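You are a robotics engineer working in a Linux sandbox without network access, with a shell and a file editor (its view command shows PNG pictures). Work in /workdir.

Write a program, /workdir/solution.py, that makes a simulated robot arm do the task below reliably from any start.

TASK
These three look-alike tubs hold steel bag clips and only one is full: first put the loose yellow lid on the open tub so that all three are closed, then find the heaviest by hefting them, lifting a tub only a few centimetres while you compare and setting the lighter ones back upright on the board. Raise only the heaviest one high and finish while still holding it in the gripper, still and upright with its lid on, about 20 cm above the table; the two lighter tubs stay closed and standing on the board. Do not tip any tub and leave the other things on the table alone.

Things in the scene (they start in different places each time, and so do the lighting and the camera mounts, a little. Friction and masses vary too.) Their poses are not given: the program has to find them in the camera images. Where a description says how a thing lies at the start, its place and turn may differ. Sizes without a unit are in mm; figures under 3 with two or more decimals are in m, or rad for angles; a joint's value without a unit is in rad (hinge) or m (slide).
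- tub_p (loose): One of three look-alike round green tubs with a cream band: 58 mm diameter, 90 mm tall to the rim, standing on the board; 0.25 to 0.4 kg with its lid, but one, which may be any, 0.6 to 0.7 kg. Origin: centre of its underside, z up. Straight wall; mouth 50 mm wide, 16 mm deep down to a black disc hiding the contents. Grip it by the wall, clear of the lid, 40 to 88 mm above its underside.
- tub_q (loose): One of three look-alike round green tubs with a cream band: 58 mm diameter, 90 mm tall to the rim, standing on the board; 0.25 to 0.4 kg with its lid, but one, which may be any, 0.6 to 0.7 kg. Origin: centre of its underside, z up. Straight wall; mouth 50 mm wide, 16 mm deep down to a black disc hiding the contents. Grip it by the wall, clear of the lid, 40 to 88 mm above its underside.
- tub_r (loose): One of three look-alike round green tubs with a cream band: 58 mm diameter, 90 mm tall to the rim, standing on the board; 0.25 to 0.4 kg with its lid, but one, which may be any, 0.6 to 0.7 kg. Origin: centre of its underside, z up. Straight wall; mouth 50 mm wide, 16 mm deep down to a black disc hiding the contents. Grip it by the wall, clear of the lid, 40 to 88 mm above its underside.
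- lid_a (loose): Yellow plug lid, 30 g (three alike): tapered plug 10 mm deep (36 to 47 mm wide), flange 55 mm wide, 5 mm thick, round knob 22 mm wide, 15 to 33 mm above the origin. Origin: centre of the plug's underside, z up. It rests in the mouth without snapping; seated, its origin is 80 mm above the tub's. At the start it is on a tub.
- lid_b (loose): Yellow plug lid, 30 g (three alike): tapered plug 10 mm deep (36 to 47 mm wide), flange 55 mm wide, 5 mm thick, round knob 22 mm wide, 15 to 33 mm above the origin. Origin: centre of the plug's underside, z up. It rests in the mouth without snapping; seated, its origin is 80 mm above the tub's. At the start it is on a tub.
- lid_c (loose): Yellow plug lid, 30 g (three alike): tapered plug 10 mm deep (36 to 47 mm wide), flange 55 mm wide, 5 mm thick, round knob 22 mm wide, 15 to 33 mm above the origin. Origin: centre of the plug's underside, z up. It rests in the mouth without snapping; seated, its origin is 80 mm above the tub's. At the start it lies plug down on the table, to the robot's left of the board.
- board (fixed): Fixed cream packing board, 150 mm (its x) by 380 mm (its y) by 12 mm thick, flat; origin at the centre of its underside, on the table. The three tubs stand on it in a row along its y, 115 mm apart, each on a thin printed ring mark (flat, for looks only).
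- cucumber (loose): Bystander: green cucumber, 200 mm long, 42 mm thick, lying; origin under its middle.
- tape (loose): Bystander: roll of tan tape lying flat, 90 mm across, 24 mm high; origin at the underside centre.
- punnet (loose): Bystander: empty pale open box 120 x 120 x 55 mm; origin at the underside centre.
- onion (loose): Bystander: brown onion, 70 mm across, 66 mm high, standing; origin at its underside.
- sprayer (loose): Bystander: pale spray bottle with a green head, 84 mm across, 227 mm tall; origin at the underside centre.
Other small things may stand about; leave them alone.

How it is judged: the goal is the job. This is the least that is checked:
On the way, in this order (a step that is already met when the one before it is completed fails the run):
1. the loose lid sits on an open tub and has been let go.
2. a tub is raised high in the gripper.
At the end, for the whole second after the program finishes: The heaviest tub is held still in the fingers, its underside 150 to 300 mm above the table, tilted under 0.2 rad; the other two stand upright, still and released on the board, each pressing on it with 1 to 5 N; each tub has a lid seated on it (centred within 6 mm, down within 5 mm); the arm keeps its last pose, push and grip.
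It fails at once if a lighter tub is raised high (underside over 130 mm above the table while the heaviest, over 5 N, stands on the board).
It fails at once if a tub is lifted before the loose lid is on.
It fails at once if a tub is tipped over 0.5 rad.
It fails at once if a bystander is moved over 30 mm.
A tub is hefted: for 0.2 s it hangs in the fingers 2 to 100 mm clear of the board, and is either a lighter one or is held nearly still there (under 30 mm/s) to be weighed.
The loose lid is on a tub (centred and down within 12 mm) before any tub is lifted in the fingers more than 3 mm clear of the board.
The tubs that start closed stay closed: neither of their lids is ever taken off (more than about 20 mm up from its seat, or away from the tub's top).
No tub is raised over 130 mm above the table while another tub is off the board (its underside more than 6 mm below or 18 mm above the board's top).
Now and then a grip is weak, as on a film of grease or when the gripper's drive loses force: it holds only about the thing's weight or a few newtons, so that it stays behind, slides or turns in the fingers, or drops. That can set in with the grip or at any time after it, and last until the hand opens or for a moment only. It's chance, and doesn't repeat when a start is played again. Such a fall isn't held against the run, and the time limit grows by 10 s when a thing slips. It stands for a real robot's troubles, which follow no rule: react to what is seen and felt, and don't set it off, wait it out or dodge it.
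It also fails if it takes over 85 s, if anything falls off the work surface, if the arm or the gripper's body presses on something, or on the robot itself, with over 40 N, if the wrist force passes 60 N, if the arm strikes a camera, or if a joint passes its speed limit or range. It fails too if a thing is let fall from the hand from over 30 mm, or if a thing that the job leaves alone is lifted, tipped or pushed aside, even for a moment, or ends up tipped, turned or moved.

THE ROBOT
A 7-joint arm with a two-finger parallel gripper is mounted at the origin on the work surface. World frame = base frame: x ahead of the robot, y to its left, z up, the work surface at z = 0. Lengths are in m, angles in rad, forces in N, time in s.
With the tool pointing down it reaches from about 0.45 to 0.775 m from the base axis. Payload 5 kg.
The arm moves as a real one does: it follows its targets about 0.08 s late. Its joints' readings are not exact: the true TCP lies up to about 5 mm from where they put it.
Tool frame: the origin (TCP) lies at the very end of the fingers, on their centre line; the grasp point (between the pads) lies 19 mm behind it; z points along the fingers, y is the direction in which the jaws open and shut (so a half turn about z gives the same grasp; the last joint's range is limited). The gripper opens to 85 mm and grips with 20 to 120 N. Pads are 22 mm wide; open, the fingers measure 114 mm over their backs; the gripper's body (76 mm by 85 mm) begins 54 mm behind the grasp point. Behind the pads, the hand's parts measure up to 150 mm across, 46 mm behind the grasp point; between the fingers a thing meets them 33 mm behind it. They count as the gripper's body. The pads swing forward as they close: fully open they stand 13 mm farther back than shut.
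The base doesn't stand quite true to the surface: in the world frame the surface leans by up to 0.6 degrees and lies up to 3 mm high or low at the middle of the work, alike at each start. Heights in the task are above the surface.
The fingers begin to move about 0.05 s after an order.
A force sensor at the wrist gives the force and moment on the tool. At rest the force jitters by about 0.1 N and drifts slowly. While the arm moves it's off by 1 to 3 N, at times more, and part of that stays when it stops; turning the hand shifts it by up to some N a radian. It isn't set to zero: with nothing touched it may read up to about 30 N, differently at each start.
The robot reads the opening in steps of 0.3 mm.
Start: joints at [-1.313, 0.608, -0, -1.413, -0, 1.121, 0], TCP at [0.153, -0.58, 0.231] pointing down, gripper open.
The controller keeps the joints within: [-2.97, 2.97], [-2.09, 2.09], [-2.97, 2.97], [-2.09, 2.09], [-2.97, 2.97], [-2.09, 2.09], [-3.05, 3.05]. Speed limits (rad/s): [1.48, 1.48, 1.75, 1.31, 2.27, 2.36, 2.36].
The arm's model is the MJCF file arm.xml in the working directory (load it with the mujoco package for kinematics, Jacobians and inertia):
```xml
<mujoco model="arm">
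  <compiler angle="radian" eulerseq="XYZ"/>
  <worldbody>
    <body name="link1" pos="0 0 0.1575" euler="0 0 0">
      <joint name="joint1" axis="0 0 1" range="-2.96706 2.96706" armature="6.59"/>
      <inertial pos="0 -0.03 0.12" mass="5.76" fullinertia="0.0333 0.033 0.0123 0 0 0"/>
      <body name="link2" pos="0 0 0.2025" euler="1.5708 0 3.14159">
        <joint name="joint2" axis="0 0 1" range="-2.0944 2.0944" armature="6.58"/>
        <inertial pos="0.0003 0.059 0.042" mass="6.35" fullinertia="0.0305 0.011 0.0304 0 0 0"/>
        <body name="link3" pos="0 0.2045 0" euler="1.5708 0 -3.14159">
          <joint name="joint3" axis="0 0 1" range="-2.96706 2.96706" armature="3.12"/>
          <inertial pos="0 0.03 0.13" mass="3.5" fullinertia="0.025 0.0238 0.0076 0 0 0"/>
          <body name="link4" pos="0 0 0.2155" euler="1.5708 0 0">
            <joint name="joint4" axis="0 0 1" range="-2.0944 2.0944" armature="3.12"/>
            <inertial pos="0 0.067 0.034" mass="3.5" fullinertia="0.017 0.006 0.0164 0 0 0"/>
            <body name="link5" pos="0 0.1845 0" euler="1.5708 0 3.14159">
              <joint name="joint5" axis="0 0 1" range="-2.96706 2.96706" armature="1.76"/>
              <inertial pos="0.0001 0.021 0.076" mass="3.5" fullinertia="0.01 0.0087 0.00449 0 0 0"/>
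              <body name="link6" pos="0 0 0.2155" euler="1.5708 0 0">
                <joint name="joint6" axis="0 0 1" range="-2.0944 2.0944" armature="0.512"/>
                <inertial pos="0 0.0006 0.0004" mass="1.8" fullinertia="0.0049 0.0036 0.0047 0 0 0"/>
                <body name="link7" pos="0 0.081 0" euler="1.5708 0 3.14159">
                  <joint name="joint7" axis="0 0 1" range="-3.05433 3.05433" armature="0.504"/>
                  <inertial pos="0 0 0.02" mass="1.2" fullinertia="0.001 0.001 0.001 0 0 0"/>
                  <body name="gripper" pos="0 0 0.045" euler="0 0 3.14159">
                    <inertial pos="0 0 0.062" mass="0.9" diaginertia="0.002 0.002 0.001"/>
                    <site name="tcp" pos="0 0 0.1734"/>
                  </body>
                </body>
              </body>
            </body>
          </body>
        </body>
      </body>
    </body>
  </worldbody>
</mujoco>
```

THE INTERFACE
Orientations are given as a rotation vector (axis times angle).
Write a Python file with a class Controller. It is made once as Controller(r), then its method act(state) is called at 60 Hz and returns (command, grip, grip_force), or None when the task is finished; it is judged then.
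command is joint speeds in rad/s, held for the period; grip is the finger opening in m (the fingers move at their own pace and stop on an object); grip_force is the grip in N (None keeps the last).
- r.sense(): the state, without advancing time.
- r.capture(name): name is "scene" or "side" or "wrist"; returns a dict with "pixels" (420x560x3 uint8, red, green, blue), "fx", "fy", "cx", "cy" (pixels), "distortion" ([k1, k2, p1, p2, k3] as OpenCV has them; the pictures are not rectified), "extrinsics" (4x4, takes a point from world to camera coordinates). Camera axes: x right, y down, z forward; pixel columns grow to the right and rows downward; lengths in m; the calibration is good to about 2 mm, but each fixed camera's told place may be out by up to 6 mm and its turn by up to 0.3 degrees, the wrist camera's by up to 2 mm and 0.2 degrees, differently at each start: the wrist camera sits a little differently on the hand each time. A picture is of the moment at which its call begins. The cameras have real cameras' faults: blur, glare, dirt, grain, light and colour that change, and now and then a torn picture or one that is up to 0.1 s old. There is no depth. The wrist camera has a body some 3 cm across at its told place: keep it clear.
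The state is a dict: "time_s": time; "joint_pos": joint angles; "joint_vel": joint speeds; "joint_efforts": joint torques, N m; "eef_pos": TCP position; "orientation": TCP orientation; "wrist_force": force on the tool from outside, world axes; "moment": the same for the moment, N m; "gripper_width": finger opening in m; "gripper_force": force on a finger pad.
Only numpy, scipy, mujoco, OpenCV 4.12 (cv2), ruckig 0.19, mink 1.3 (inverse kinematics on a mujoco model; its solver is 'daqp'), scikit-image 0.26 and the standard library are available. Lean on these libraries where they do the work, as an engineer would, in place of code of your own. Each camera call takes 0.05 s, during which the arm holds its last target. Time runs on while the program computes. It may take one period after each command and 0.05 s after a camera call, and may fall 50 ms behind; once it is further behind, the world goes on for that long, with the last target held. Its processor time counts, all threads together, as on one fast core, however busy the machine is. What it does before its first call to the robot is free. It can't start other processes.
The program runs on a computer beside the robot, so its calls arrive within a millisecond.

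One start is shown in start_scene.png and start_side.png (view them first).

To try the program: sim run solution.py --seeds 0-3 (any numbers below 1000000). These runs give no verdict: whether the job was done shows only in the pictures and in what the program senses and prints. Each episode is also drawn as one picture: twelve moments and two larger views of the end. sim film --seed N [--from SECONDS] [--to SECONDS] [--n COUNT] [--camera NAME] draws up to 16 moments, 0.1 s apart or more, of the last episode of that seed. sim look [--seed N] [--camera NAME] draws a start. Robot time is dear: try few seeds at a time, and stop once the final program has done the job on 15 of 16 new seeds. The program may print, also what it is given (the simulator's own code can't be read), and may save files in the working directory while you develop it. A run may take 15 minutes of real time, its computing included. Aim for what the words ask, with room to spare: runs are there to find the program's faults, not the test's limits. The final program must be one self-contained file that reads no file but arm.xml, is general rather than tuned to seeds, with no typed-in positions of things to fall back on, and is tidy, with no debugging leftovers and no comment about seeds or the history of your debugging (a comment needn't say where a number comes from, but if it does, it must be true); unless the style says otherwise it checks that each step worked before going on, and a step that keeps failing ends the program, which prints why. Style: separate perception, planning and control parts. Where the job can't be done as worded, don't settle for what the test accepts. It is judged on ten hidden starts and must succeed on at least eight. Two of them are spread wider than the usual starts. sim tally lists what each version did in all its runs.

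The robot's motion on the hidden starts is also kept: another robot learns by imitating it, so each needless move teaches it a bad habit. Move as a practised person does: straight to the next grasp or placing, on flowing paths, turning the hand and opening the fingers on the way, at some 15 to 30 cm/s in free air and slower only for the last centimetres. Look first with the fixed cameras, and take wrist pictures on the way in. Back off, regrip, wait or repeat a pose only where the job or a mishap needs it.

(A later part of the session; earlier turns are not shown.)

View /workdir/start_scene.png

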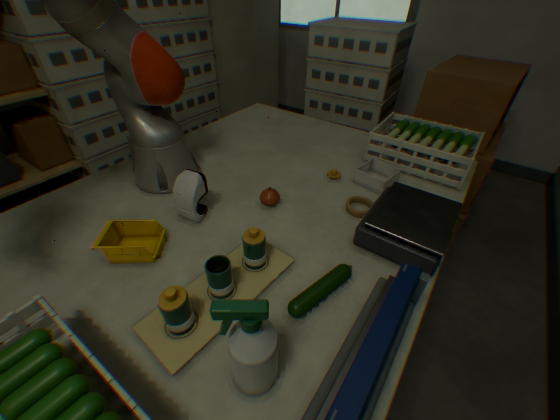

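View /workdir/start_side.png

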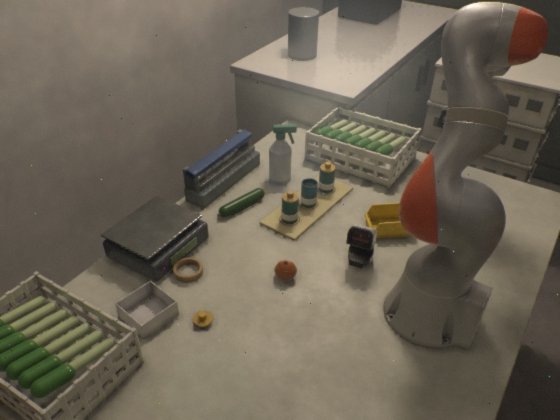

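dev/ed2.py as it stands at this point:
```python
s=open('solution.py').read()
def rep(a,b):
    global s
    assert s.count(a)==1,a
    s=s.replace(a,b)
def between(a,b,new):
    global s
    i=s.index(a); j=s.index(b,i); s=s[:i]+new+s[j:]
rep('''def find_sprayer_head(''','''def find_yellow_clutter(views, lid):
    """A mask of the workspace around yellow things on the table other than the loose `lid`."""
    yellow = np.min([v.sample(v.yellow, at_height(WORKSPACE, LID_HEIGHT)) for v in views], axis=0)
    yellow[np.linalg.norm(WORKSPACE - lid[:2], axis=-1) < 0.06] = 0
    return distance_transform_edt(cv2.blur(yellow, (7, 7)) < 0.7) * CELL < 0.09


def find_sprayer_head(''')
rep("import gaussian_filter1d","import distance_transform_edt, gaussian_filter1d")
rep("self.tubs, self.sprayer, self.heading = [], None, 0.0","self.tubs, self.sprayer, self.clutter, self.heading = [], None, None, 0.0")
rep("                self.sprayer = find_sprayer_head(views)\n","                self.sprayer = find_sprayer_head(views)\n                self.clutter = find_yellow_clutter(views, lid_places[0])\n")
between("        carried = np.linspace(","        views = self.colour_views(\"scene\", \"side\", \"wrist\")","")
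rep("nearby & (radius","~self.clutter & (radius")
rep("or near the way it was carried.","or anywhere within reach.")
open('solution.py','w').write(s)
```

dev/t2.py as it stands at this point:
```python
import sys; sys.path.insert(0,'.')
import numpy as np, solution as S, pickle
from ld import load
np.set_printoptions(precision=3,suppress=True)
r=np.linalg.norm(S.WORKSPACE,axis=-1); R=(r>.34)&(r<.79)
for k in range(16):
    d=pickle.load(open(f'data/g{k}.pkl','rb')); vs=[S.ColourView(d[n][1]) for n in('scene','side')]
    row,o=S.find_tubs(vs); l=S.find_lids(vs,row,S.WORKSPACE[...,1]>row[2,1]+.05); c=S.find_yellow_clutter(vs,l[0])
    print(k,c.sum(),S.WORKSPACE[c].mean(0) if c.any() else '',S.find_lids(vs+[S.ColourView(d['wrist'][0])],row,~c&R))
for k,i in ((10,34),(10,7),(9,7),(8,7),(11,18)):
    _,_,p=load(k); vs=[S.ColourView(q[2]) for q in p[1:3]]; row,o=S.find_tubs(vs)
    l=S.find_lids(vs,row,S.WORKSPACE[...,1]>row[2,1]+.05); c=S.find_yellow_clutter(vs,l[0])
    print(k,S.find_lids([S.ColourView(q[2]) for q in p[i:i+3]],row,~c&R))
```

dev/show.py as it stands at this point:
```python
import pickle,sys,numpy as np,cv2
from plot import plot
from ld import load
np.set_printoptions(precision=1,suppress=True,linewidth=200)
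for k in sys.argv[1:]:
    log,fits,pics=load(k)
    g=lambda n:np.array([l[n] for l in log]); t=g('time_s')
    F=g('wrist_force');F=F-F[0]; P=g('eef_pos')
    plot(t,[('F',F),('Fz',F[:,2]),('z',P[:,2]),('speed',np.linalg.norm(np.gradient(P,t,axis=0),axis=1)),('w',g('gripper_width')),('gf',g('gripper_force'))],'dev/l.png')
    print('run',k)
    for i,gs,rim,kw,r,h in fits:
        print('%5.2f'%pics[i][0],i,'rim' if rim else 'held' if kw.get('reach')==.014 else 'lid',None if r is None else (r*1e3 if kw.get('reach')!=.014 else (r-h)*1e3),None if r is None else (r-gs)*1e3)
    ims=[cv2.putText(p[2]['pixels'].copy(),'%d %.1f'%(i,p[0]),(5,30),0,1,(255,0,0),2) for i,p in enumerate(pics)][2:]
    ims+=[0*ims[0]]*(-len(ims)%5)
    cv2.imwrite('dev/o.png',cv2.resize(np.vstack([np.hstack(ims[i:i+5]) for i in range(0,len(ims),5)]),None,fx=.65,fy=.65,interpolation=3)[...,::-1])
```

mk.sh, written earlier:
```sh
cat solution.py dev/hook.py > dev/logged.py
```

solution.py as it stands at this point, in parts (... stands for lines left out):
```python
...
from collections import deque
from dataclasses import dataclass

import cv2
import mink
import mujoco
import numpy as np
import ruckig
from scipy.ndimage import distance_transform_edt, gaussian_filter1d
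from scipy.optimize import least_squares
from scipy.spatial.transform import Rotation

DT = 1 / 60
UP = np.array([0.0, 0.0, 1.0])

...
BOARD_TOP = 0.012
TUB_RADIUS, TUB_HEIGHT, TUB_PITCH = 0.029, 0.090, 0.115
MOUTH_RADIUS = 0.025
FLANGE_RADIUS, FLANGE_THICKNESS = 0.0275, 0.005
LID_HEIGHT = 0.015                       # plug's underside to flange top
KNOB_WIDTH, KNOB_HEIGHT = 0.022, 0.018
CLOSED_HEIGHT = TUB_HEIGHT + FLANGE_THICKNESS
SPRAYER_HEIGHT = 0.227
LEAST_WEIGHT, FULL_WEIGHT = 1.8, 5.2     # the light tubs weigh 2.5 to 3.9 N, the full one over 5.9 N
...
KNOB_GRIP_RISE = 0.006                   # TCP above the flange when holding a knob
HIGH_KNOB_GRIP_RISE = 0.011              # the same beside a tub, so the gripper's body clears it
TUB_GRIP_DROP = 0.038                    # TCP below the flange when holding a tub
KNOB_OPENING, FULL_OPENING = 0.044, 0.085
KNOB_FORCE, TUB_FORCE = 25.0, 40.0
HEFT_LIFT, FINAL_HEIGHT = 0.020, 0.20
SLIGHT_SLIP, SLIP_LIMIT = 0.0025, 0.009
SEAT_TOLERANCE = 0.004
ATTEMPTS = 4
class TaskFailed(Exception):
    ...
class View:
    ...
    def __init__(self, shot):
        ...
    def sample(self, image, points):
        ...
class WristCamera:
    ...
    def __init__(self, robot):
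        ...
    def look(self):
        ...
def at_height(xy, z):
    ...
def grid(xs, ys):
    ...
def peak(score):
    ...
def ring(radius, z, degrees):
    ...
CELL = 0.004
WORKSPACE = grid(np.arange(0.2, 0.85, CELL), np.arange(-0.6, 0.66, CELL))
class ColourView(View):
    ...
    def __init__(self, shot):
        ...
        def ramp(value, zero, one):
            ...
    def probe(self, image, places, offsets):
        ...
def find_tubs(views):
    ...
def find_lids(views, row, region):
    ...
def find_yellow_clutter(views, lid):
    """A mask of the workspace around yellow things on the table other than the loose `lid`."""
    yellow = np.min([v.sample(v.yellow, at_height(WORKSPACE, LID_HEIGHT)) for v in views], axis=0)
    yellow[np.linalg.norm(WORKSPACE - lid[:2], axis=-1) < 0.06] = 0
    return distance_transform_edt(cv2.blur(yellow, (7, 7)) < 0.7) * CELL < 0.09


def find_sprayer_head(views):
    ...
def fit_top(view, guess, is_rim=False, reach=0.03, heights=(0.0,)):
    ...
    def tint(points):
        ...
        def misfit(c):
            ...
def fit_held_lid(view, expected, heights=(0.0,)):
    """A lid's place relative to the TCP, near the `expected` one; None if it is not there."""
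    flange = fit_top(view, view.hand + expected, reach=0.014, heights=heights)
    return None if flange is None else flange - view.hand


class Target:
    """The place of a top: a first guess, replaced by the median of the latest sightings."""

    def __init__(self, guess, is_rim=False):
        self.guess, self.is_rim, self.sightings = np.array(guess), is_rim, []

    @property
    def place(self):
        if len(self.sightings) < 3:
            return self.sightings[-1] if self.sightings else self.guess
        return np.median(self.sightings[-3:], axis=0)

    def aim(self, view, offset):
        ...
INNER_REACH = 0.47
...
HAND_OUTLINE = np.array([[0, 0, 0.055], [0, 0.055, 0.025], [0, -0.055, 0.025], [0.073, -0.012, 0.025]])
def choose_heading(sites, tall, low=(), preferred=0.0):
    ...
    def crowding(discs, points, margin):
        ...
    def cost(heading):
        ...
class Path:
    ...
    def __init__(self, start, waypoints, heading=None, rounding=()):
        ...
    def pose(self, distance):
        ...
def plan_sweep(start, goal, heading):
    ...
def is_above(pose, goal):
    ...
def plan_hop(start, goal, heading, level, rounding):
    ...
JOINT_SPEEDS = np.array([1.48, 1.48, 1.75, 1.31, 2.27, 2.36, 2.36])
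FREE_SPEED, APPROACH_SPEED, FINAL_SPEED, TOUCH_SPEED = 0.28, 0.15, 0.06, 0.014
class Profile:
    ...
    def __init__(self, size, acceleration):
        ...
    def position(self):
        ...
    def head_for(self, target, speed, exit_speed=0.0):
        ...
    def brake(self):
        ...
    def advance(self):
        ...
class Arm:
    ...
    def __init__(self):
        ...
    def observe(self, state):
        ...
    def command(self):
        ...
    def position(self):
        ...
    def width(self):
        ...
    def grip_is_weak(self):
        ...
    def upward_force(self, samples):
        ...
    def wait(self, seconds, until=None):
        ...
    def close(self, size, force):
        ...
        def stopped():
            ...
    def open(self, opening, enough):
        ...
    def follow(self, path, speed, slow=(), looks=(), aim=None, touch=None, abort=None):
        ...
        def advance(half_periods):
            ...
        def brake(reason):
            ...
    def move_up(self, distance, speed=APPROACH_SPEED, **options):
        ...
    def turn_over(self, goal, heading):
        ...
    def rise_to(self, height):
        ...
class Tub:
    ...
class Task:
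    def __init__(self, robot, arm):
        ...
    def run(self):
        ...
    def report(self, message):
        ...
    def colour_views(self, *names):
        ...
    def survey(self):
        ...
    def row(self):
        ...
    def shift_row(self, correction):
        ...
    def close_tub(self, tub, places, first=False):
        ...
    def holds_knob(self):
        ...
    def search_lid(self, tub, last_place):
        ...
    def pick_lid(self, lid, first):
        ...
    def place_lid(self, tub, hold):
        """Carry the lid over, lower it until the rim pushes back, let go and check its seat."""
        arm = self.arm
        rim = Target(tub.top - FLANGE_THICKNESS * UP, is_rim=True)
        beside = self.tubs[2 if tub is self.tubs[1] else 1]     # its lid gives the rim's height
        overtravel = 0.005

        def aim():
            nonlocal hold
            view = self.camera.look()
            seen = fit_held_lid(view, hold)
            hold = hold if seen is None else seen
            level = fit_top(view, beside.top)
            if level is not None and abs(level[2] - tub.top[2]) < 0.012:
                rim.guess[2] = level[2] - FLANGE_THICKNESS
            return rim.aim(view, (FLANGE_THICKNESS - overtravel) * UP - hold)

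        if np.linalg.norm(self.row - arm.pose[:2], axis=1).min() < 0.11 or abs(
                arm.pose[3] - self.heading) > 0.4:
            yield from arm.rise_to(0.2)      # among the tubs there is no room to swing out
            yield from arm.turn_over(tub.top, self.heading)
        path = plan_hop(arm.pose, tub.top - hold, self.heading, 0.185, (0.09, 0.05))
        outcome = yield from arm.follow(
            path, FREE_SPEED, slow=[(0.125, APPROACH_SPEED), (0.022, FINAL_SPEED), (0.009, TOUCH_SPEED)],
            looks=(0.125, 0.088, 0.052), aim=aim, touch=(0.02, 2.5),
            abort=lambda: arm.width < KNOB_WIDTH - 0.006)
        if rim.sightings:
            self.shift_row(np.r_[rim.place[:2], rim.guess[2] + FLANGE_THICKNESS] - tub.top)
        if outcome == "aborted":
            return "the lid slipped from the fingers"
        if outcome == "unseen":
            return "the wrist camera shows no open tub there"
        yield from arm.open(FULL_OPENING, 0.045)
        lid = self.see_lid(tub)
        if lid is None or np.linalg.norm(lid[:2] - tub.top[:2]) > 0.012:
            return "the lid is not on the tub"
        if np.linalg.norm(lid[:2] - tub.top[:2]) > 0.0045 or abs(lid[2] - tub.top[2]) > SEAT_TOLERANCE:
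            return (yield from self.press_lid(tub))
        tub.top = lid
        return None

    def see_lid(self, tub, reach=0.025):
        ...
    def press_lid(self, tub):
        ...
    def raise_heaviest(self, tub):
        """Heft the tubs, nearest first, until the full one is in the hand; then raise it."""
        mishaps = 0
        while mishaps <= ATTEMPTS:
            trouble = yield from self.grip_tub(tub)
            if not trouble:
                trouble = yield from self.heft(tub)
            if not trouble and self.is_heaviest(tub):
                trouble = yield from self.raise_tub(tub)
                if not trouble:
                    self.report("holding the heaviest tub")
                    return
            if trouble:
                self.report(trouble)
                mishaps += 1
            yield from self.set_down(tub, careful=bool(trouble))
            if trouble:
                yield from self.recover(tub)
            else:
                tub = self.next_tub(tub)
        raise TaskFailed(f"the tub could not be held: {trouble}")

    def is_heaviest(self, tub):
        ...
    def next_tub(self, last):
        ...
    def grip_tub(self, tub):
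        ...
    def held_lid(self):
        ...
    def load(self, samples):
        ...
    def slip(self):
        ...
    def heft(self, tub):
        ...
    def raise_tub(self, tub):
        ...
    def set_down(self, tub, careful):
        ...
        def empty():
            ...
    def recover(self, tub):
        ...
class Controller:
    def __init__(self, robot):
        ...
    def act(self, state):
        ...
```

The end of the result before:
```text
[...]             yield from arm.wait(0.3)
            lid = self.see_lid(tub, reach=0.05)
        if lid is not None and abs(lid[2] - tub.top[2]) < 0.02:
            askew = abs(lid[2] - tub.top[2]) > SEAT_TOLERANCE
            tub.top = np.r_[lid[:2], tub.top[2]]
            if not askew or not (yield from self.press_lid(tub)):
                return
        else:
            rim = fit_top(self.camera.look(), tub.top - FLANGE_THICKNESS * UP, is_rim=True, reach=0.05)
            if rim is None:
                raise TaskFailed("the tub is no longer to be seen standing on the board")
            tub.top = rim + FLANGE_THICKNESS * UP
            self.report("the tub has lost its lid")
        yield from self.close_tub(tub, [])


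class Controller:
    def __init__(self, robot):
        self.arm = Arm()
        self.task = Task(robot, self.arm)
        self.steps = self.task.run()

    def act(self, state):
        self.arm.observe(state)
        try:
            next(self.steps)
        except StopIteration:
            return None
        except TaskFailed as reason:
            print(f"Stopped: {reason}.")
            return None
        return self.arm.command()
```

```bash
cd /workdir; cat dev/edlib.py - > dev/ed2.py <<'E'
rep("    return distance_transform_edt(cv2.blur(yellow, (7, 7)) < 0.7) * CELL < 0.09","    return maximum_filter(cv2.blur(yellow, (7, 7)), size=round(0.16 / CELL)) > 0.7")
rep("import distance_transform_edt, gaussian_filter1d","import gaussian_filter1d, maximum_filter")
rep("        overtravel = 0.005\n","        overtravel, tolerance = 0.005, 2 * SEAT_TOLERANCE\n")
rep("            nonlocal hold\n","            nonlocal hold, tolerance\n")
rep("                rim.guess[2] = level[2] - FLANGE_THICKNESS\n","                rim.guess[2], tolerance = level[2] - FLANGE_THICKNESS, SEAT_TOLERANCE\n")
rep("> 0.0045 or abs(lid[2] - tub.top[2]) > SEAT_TOLERANCE:","> 0.0045 or abs(lid[2] - tub.top[2]) > tolerance:")
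rep('''        if np.linalg.norm(self.row - arm.pose[:2], axis=1).min() < 0.11 or abs(
                arm.pose[3] - self.heading) > 0.4:
            yield from arm.rise_to(0.2)      # among the tubs there is no room to swing out
''','''        among_tubs = np.linalg.norm(self.row - arm.pose[:2], axis=1).min() < 0.11
        if among_tubs or abs(arm.pose[3] - self.heading) > 0.4:
            yield from arm.rise_to(0.2)      # no room to swing out or to turn on the way
''')
rep('''                mishaps += 1
            yield from self.set_down(tub, careful=bool(trouble))
            if trouble:
                yield from self.recover(tub)
            else:
''','''                mishaps += 1
                yield from self.set_down(tub, careful=True)
                yield from self.recover(tub)
            else:
                yield from self.set_down(tub, careful=False)
''')
open('solution.py','w').write(s)
E
python dev/ed2.py; python dev/t2.py | cut -c1-70; sh dev/mk.sh; sim run dev/logged.py --seeds 100-105 | grep -v drawn
```

```text
0 3442 [ 0.29  -0.286] [array([0.4  , 0.404, 0.015]), array([ 0.62 , -
1 3698 [ 0.296 -0.292] [array([0.592, 0.32 , 0.015])]
2 0  [array([0.468, 0.312, 0.015])]
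3 3665 [ 0.296 -0.292] [array([0.54 , 0.312, 0.015])]
4 3536 [ 0.294 -0.289] [array([0.564, 0.34 , 0.015]), array([ 0.24 , -
5 0  [array([0.588, 0.34 , 0.015]), array([ 0.476, -0.244,  0.027]), a
6 0  [array([0.508, 0.224, 0.015])]
7 0  [array([0.624, 0.324, 0.015])]
8 3286 [ 0.293 -0.306] [array([0.448, 0.204, 0.015])]
9 3685 [ 0.296 -0.287] [array([0.544, 0.264, 0.015]), array([ 0.64 , -
10 3654 [ 0.296 -0.288] [array([0.376, 0.348, 0.015]), array([ 0.608, 
11 3551 [ 0.294 -0.294] [array([0.508, 0.272, 0.015]), array([ 0.604, 
12 3590 [ 0.296 -0.295] [array([0.536, 0.328, 0.015])]
13 0  [array([0.644, 0.256, 0.015])]
14 3542 [ 0.296 -0.293] [array([0.492, 0.184, 0.015])]
15 3499 [ 0.295 -0.297] [array([0.476, 0.356, 0.015]), array([ 0.564, 
10 [array([ 0.668, -0.168,  0.015]), array([ 0.42 , -0.308,  0.027]), 
10 [array([ 0.368, -0.012,  0.015]), array([ 0.444, -0.092,  0.027])]
9 [array([ 0.644, -0.132,  0.027]), array([ 0.64 , -0.232,  0.027])]
8 [array([ 0.356, -0.06 ,  0.015]), array([ 0.44 , -0.092,  0.027])]
11 [array([ 0.556, -0.216,  0.027]), array([ 0.652, -0.232,  0.027]), 
seed 100: ran (22.21 s, 0.26 s of it while the program computed)
  peaks (forces smoothed over 0.04 s; joint_speed as a share of its limit): {'wrist_N': 14.93, 'joint_speed': 0.43}
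  printed:
    log 13
      9.3 s  the lid is on
     11.4 s  tub 1 weighs 2.83 N
     15.4 s  tub 2 weighs 3.52 N
     19.4 s  tub 3 weighs 6.77 N
     20.9 s  holding the heaviest tub
seed 101: ran (14.94 s, 0.26 s of it while the program computed)
  peaks (forces smoothed over 0.04 s; joint_speed as a share of its limit): {'wrist_N': 15.17, 'joint_speed': 0.41}
  printed:
    log 12
     10.1 s  the lid is on
     12.1 s  tub 1 weighs 6.13 N
     13.6 s  holding the heaviest tub
seed 102: ran (12.95 s, 0.2 s of it while the program computed)
  peaks (forces smoothed over 0.04 s; joint_speed as a share of its limit): {'wrist_N': 14.81, 'joint_speed': 0.4}
  printed:
    log 14
      8.1 s  the lid is on
     10.1 s  tub 3 weighs 6.87 N
     11.6 s  holding the heaviest tub
seed 103: ran (17.83 s, 0.27 s of it while the program computed)
  peaks (forces smoothed over 0.04 s; joint_speed as a share of its limit): {'wrist_N': 18.74, 'joint_speed': 0.41}
  printed:
    log 15
      6.7 s  the lid slipped from the fingers
     13.0 s  the lid is on
     15.0 s  tub 1 weighs 6.47 N
     16.5 s  holding the heaviest tub
seed 104: ran (18.32 s, 0.21 s of it while the program computed)
  peaks (forces smoothed over 0.04 s; joint_speed as a share of its limit): {'wrist_N': 17.82, 'joint_speed': 0.4}
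  printed:
    log 16
      9.5 s  the lid is on
     11.5 s  tub 3 weighs 3.35 N
     15.5 s  tub 2 weighs 6.37 N
     17.0 s  holding the heaviest tub
seed 105: ran (20.51 s, 0.21 s of it while the program computed)
  peaks (forces smoothed over 0.04 s; joint_speed as a share of its limit): {'wrist_N': 15.13, 'joint_speed': 0.4}
  printed:
    log 17
      8.8 s  the lid is on
     10.8 s  tub 3 weighs 2.63 N
     14.8 s  tub 2 weighs 6.45 N
     14.8 s  the grip gave a little, too much to raise the tub with it
     17.7 s  tub 2 weighs 6.52 N
     19.2 s  holding the heaviest tub
6 run
```

```bash
cd /workdir; python dev/show.py 12 13 14 16 15 17
```

View /workdir/dev/l.png

```text
run 12
 4.53 3 lid [510.8 394.1  13. ] [-5.2 14.1 -2. ]
 4.81 4 lid [510.9 393.7  12.9] [-5.1 13.7 -2.1]
 5.08 5 lid [510.9 393.4  12.9] [-5.1 13.4 -2.1]
 8.62 6 held [-1.5  0.5 -8.1] [-1.5  0.5 -2.1]
 8.62 6 lid [478.1 -56.7 100. ] [-1.9  3.3 -4.9]
 8.62 6 rim [ 498.  -174.6   95. ] [ 0.9 -0.9  0. ]
 8.88 7 held [-1.   0.4 -7.1] [ 0.6 -0.1  1. ]
 8.88 7 lid [478.  -57.4 103.3] [-2.   2.6 -1.6]
 8.88 7 rim [ 498.4 -173.2   98.3] [1.3 0.5 0. ]
 9.11 8 held [-0.5  0.5 -6.4] [0.5 0.1 0.8]
 9.11 8 lid [477.8 -57.2 104.7] [-2.2  2.8 -0.3]
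 9.11 8 rim [ 498.1 -172.7   99.7] [1. 1. 0.]
10.11 9 lid [ 497.6 -172.9  104.5] [-0.4  0.4 -0.2]
11.26 10 held [ 0.3  0.7 39.2] [0.3 0.7 1.2]
12.12 11 held [ 0.2  0.7 38.9] [-0.   0.  -0.3]
13.59 12 held [ 0.2  0.8 38.9] [-0.   0.1 -0.1]
run 13
 4.09 3 lid [397.2 247.2  14.6] [-2.8 -0.8 -0.4]
 4.38 4 lid [396.6 247.5  13.1] [-3.4 -0.5 -1.9]
 4.64 5 lid [396.4 247.7  12.9] [-3.6 -0.3 -2.1]
 7.67 6 held [ -1.9   1.3 -12.9] [-1.9  1.3 -6.9]
 7.67 6 lid [495.9 -58.9 106. ] [ 3.9 -2.9  0.9]
 7.67 6 rim [ 474.4 -171.4  101. ] [ 6.4 -2.9  0. ]
 7.92 7 held [ -1.8   1.2 -12.5] [ 0.1 -0.1  0.4]
 7.92 7 lid [495.  -58.3 105.2] [ 3.  -2.3  0.1]
 7.92 7 rim [ 473.7 -171.7  100.2] [ 5.8 -3.2  0. ]
 8.16 8 held [ -1.5   1.2 -11.8] [ 0.4 -0.   0.8]
 8.16 8 lid [494.  -57.4 104.3] [ 2.  -1.4 -0.8]
 8.16 8 rim [ 472.4 -171.7   99.3] [ 4.5 -3.2  0. ]
 9.34 9 lid [ 471.4 -171.4  103.7] [-2.3  0.2 -0.6]
10.54 10 held [ 0.2  1.4 39.3] [0.2 1.4 1.3]
11.41 11 held [ 0.4  1.3 36.3] [ 0.2 -0.  -3. ]
13.16 12 lid [494.4 -58.2 105.5] [-3.3  1.   1.2]
13.41 13 lid [494.5 -58.2 104. ] [-3.3  1.  -0.3]
14.53 14 held [-0.5  1.3 38.1] [-0.5  1.3  0.1]
15.39 15 held [-0.5  1.3 37.9] [-0.  -0.  -0.1]
17.18 16 lid [517.1  55.  105.3] [-4.8  1.8  1. ]
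17.43 17 lid [517.   55.  104.3] [-4.8  1.8 -0.1]
18.52 18 held [-0.2  1.4 39. ] [-0.2  1.4  1. ]
19.39 19 held [ 0.   1.3 39.1] [ 0.2 -0.1  0.2]
20.86 20 held [-0.4  1.3 38. ] [-0.4 -0.1 -1.2]
run 14
 3.77 3 lid [430.2 184.6   9.3] [ 2.2  8.6 -5.7]
 4.05 4 lid [430.5 184.5   9.5] [ 2.5  8.5 -5.5]
 4.32 5 lid [430.1 184.2   9. ] [ 2.1  8.2 -6. ]
 6.53 6 held [-1.1  1.2 -7.4] [-1.1  1.2 -1.4]
 6.53 6 lid [572.3 -70.3 108.1] [12.3  5.7  6.8]
 6.53 6 rim [551.9  44.3 103.1] [11.3  6.9  0. ]
 6.77 7 held [-0.3  1.  -4.3] [ 0.8 -0.2  3.2]
 6.77 7 lid [572.1 -73.2 102.6] [12.1  2.8  1.3]
 6.77 7 rim [550.4  42.7  97.6] [9.7 5.3 0. ]
 7.02 8 held [ 0.   0.8 -6. ] [ 0.3 -0.2 -1.7]
 7.02 8 lid [570.4 -73.4 101.5] [10.4  2.6  0.2]
 7.02 8 rim [548.7  42.4  96.5] [8.  5.1 0. ]
 8.12 9 lid [548.4  42.9 101.8] [-1.9  0.2  0.3]
 9.27 10 held [ 0.5  1.2 40.9] [0.5 1.2 2.9]
10.13 11 held [ 0.5  1.1 40.6] [-0.  -0.  -0.3]
11.60 12 held [ 0.5  1.1 40.6] [-0.   0.   0.1]
run 16
 4.22 3 lid [471.5 323.2  11.5] [ 3.5 11.2 -3.5]
 4.51 4 lid [471.6 322.9  11.9] [ 3.6 10.9 -3.1]
 4.78 5 lid [471.2 322.5  11.7] [ 3.2 10.5 -3.3]
 7.67 6 held [-1.7  1.4 -7.6] [-1.7  1.4 -1.6]
 7.67 6 lid [ 459.8 -166.4  109.5] [7.8 5.6 5.9]
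 7.67 6 rim [456.6 -49.8 104.5] [5.6 7.2 0. ]
 7.92 7 held [-1.7  1.2 -7.4] [ 0.1 -0.2  0.2]
 7.92 7 lid [ 459.3 -168.1  107.5] [7.3 3.9 3.8]
 7.92 7 rim [455.4 -51.3 102.5] [4.4 5.7 0. ]
 8.16 8 held [-0.4  0.9 -5.8] [ 1.2 -0.3  1.5]
 8.16 8 lid [ 458.4 -168.5  106. ] [6.4 3.5 2.3]
 8.16 8 rim [453.5 -52.  101. ] [2.6 5.  0. ]
 9.49 9 lid [452.9 -51.3 103.2] [-2.4  0.  -2.8]
10.66 10 held [ 0.1  1.6 39.4] [0.1 1.6 1.4]
11.53 11 held [ 0.   1.6 39.1] [-0.1 -0.  -0.3]
13.31 12 lid [ 456.5 -168.1  104.5] [ 0.1 -1.8 -1.5]
13.56 13 lid [ 455.2 -168.   103.4] [-1.2 -1.6 -2.6]
14.64 14 held [-1.9  1.6 38.1] [-1.9  1.6  0.1]
15.51 15 held [-1.8  1.6 37.9] [ 0.   0.1 -0.2]
16.98 16 held [-2.   1.7 37.7] [-0.2  0.  -0.2]
run 15
 4.55 3 lid [387.8 381.1  10.2] [ 3.8  5.1 -4.8]
 4.83 4 lid [388.5 380.6  11.9] [ 4.5  4.6 -3.1]
 5.10 5 lid [388.3 380.5  11.9] [ 4.3  4.5 -3.1]
 7.13 6 lid None None
 7.13 6 lid [388.1 380.5  11.3] [-0.2 -0.2 -0.6]
 7.57 7 lid [388.  380.4  11.7] [-0.1 -0.1  0.4]
11.25 8 held [-2.1 -0.2 -9.1] [-2.1 -0.2 -3.1]
11.25 8 lid [499.2 -84.4 103. ] [-0.8  7.6 -0.9]
11.25 8 rim [ 516.4 -200.4   98. ] [1.6 5.7 0. ]
11.48 9 held [-0.8 -0.  -7.4] [1.3 0.2 1.6]
11.48 9 lid [498.7 -84.3 103.5] [-1.3  7.7 -0.4]
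11.48 9 rim [ 515.7 -200.    98.5] [0.9 6.  0. ]
11.73 10 held [-1.7  0.5 -9. ] [-0.9  0.5 -1.6]
11.73 10 lid [498.5 -84.  104.4] [-1.5  8.   0.6]
11.73 10 rim [ 515.2 -199.7   99.4] [0.3 6.3 0. ]
13.00 11 lid [ 514.5 -200.1  103.5] [-1.3 -0.1 -0.9]
14.15 12 held [ 0.4 -0.1 39.6] [ 0.4 -0.1  1.6]
15.02 13 held [ 0.5 -0.1 39.6] [ 0.1 -0.   0. ]
16.48 14 held [ 0.8 -0.5 40.5] [ 0.2 -0.4  0.8]
run 17
 4.11 3 lid [550.7 275.5  13.7] [ 6.7  3.5 -1.3]
 4.39 4 lid [550.8 275.1  13.8] [ 6.8  3.1 -1.2]
 4.66 5 lid [550.6 275.   13.2] [ 6.6  3.  -1.8]
 7.11 6 held [ -1.1  -0.9 -12. ] [-1.1 -0.9 -6. ]
 7.11 6 lid [ 585.7 -101.8  111. ] [13.7 -1.8  5.3]
 7.11 6 rim [584.3  14.9 106. ] [11.  -0.1  0. ]
 7.36 7 held [ -0.9  -1.1 -11.6] [ 0.3 -0.2  0.4]
 7.36 7 lid [ 584.1 -105.3  104.9] [12.1 -5.3 -0.8]
 7.36 7 rim [581.7  11.5  99.9] [ 8.5 -3.5  0. ]
 7.59 8 held [ -0.3  -1.5 -10.8] [ 0.6 -0.4  0.8]
 7.59 8 lid [ 583.  -105.7  103.9] [11.  -5.7 -1.7]
 7.59 8 rim [580.5  11.7  98.9] [ 7.2 -3.3  0. ]
 8.78 9 lid [580.3  11.9 104.4] [-1.4  0.2  0.4]
 9.94 10 held [-0.5 -0.4 38.2] [-0.5 -0.4  0.2]
10.81 11 held [-0.5 -0.4 38.1] [ 0.   0.  -0.1]
12.59 12 lid [ 581.9 -104.4  106.1] [ 1.4 -1.   2.1]
12.82 13 lid [ 581.4 -104.2  106.2] [ 1.  -0.9  2.3]
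13.93 14 held [-1.9 -0.5 36.7] [-1.9 -0.5 -1.3]
14.79 15 held [-1.6 -0.6 34.2] [ 0.3 -0.1 -2.5]
15.99 16 lid [ 579.8 -105.   105.6] [-1.6 -0.8 -0.5]
16.82 17 held [-0.4 -0.2 36.5] [-0.4 -0.2 -1.5]
17.69 18 held [-0.3 -0.2 36.6] [ 0.1 -0.   0.1]
19.16 19 held [-0.2 -0.3 36.8] [ 0.1 -0.1  0.2]
```

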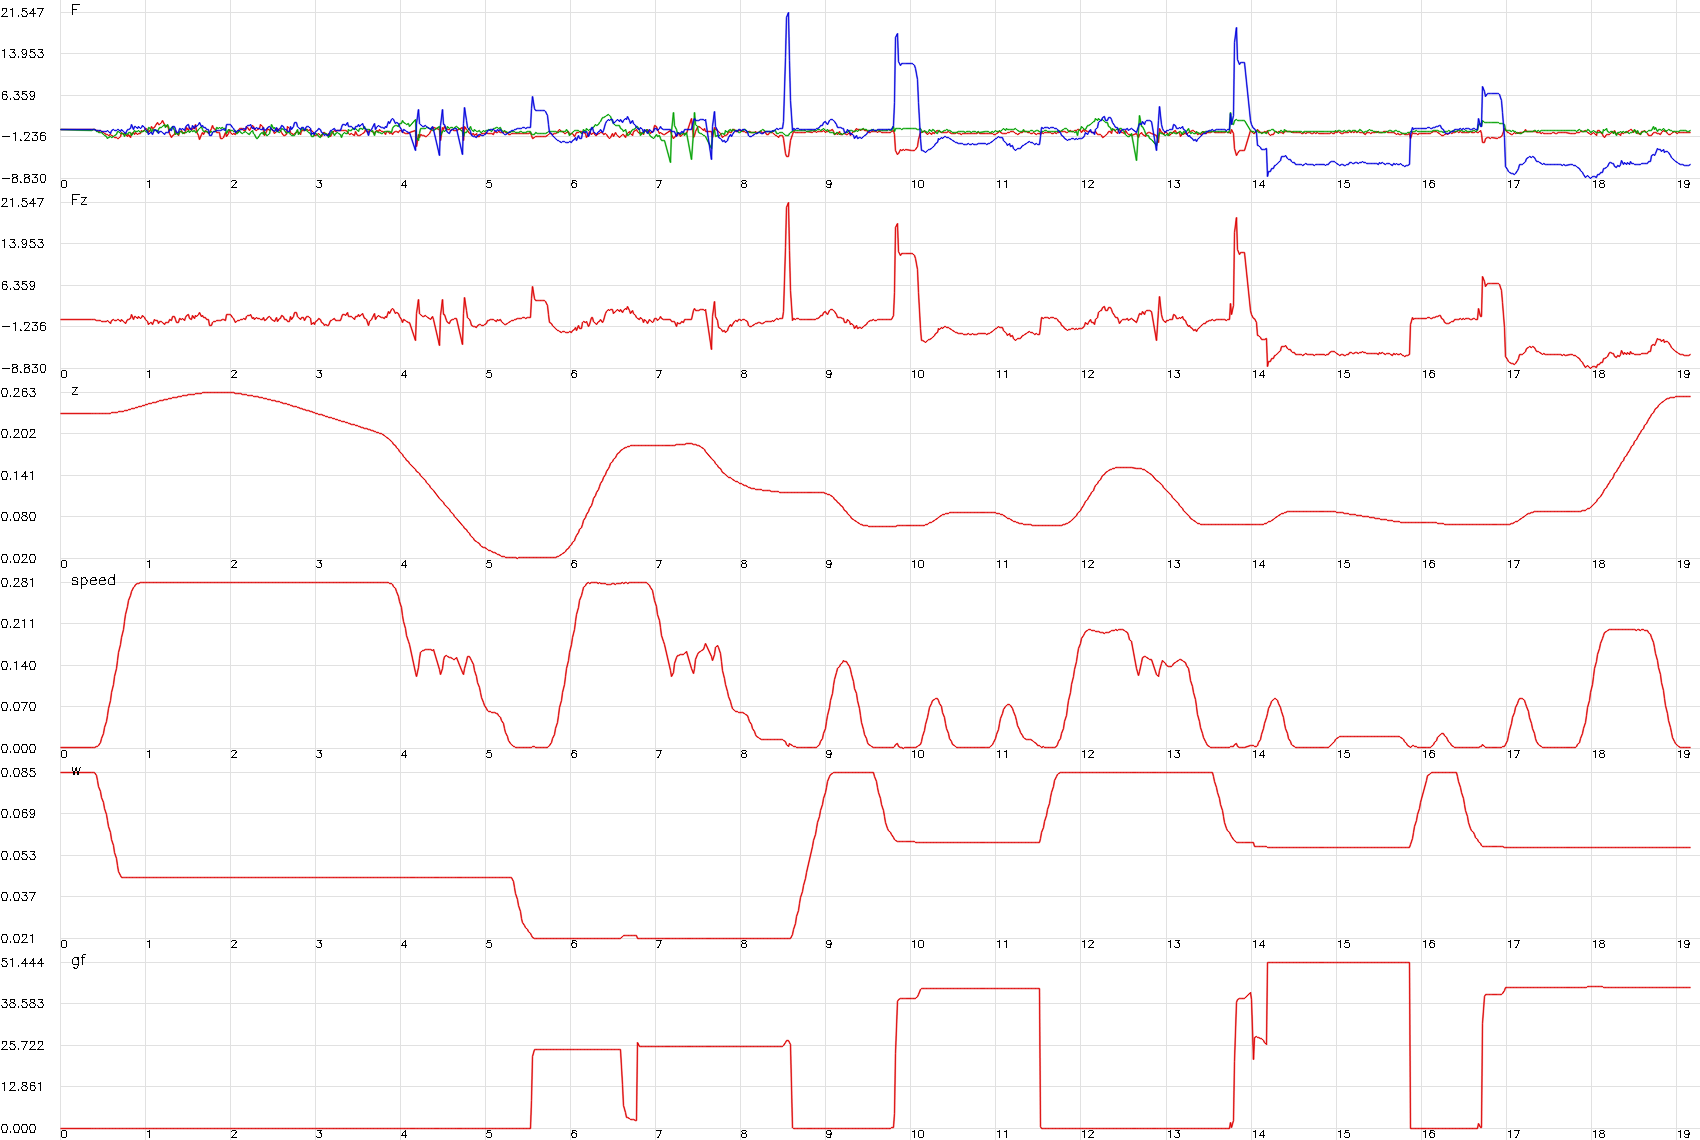

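```bash
cd /workdir; cat dev/edlib.py - > dev/ed2.py <<'E'
rep('"""The place of a top: a first guess, replaced by the median of the latest sightings."""','"""The place of a top: a guess, then the latest (closest) sighting unless that is an outlier."""')
rep('''        return np.median(self.sightings[-3:], axis=0)
''','''        latest, median = self.sightings[-1], np.median(self.sightings[-3:], axis=0)
        return latest if np.linalg.norm(latest - median) < 0.0035 else median
''')
open('solution.py','w').write(s)
E
python dev/ed2.py; sim run solution.py --seeds 200-207
```

```text
seed 200: ran (23.39 s, 0.23 s of it while the program computed)
  peaks (forces smoothed over 0.04 s; joint_speed as a share of its limit): {'wrist_N': 13.58, 'joint_speed': 0.4}
  printed:
     10.0 s  the lid is on
     12.0 s  tub 2 weighs 3.59 N
     16.0 s  tub 3 weighs 3.21 N
     20.6 s  tub 1 weighs 6.57 N
     22.0 s  holding the heaviest tub
seed 201: ran (22.87 s, 0.37 s of it while the program computed)
  peaks (forces smoothed over 0.04 s; joint_speed as a share of its limit): {'wrist_N': 21.63, 'joint_speed': 0.42}
  printed:
     10.1 s  the lid is on
     12.1 s  tub 1 weighs 3.44 N
     16.1 s  tub 2 weighs 3.15 N
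     20.1 s  tub 3 weighs 6.15 N
     21.5 s  holding the heaviest tub
seed 202: ran (13.52 s, 0.28 s of it while the program computed)
  peaks (forces smoothed over 0.04 s; joint_speed as a share of its limit): {'wrist_N': 14.8, 'joint_speed': 0.4}
  printed:
      8.7 s  the lid is on
     10.7 s  tub 3 weighs 6.22 N
     12.2 s  holding the heaviest tub
seed 203: ran (18.3 s, 0.22 s of it while the program computed)
  peaks (forces smoothed over 0.04 s; joint_speed as a share of its limit): {'wrist_N': 22.99, 'joint_speed': 0.4}
  printed:
      9.5 s  the lid is on
     11.5 s  tub 3 weighs 3.58 N
     15.5 s  tub 2 weighs 6.30 N
     16.9 s  holding the heaviest tub
seed 204: ran (22.45 s, 0.22 s of it while the program computed)
  peaks (forces smoothed over 0.04 s; joint_speed as a share of its limit): {'wrist_N': 17.6, 'joint_speed': 0.58}
  printed:
      9.6 s  the lid is on
     11.6 s  tub 3 weighs 3.73 N
     15.6 s  tub 2 weighs 3.73 N
     19.6 s  tub 1 weighs 6.42 N
     21.1 s  holding the heaviest tub
seed 205: ran (13.52 s, 0.22 s of it while the program computed)
  peaks (forces smoothed over 0.04 s; joint_speed as a share of its limit): {'wrist_N': 12.99, 'joint_speed': 0.4}
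  printed:
      8.7 s  the lid is on
     10.7 s  tub 3 weighs 6.95 N
     12.2 s  holding the heaviest tub
seed 206: ran (17.92 s, 0.23 s of it while the program computed)
  peaks (forces smoothed over 0.04 s; joint_speed as a share of its limit): {'wrist_N': 20.26, 'joint_speed': 0.4}
  printed:
     10.2 s  the lid is on
     12.2 s  tub 2 weighs 6.30 N
     12.2 s  the grip gave a little, too much to raise the tub with it
     15.1 s  tub 2 weighs 6.26 N
     16.6 s  holding the heaviest tub
seed 207: ran (27.93 s, 0.2 s of it while the program computed)
  peaks (forces smoothed over 0.04 s; joint_speed as a share of its limit): {'wrist_N': 23.86, 'joint_speed': 0.41}
  printed:
     10.2 s  the lid is on
     12.2 s  tub 1 weighs 3.55 N
     16.2 s  tub 2 weighs 7.05 N
     17.9 s  the tub slipped while it was raised
     22.2 s  tub 2 weighs 6.88 N
     22.2 s  the grip gave a little, too much to raise the tub with it
     25.1 s  tub 2 weighs 6.69 N
     26.6 s  holding the heaviest tub
seed 200 drawn, picture: /workdir/pics/film_47_200.png
seed 201 drawn, picture: /workdir/pics/film_47_201.png
seed 202 drawn, picture: /workdir/pics/film_47_202.png
seed 203 drawn, picture: /workdir/pics/film_47_203.png
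seed 204 drawn, picture: /workdir/pics/film_47_204.png
seed 205 drawn, picture: /workdir/pics/film_47_205.png
seed 206 drawn, picture: /workdir/pics/film_47_206.png
seed 207 drawn, picture: /workdir/pics/film_47_207.png
8 run
```

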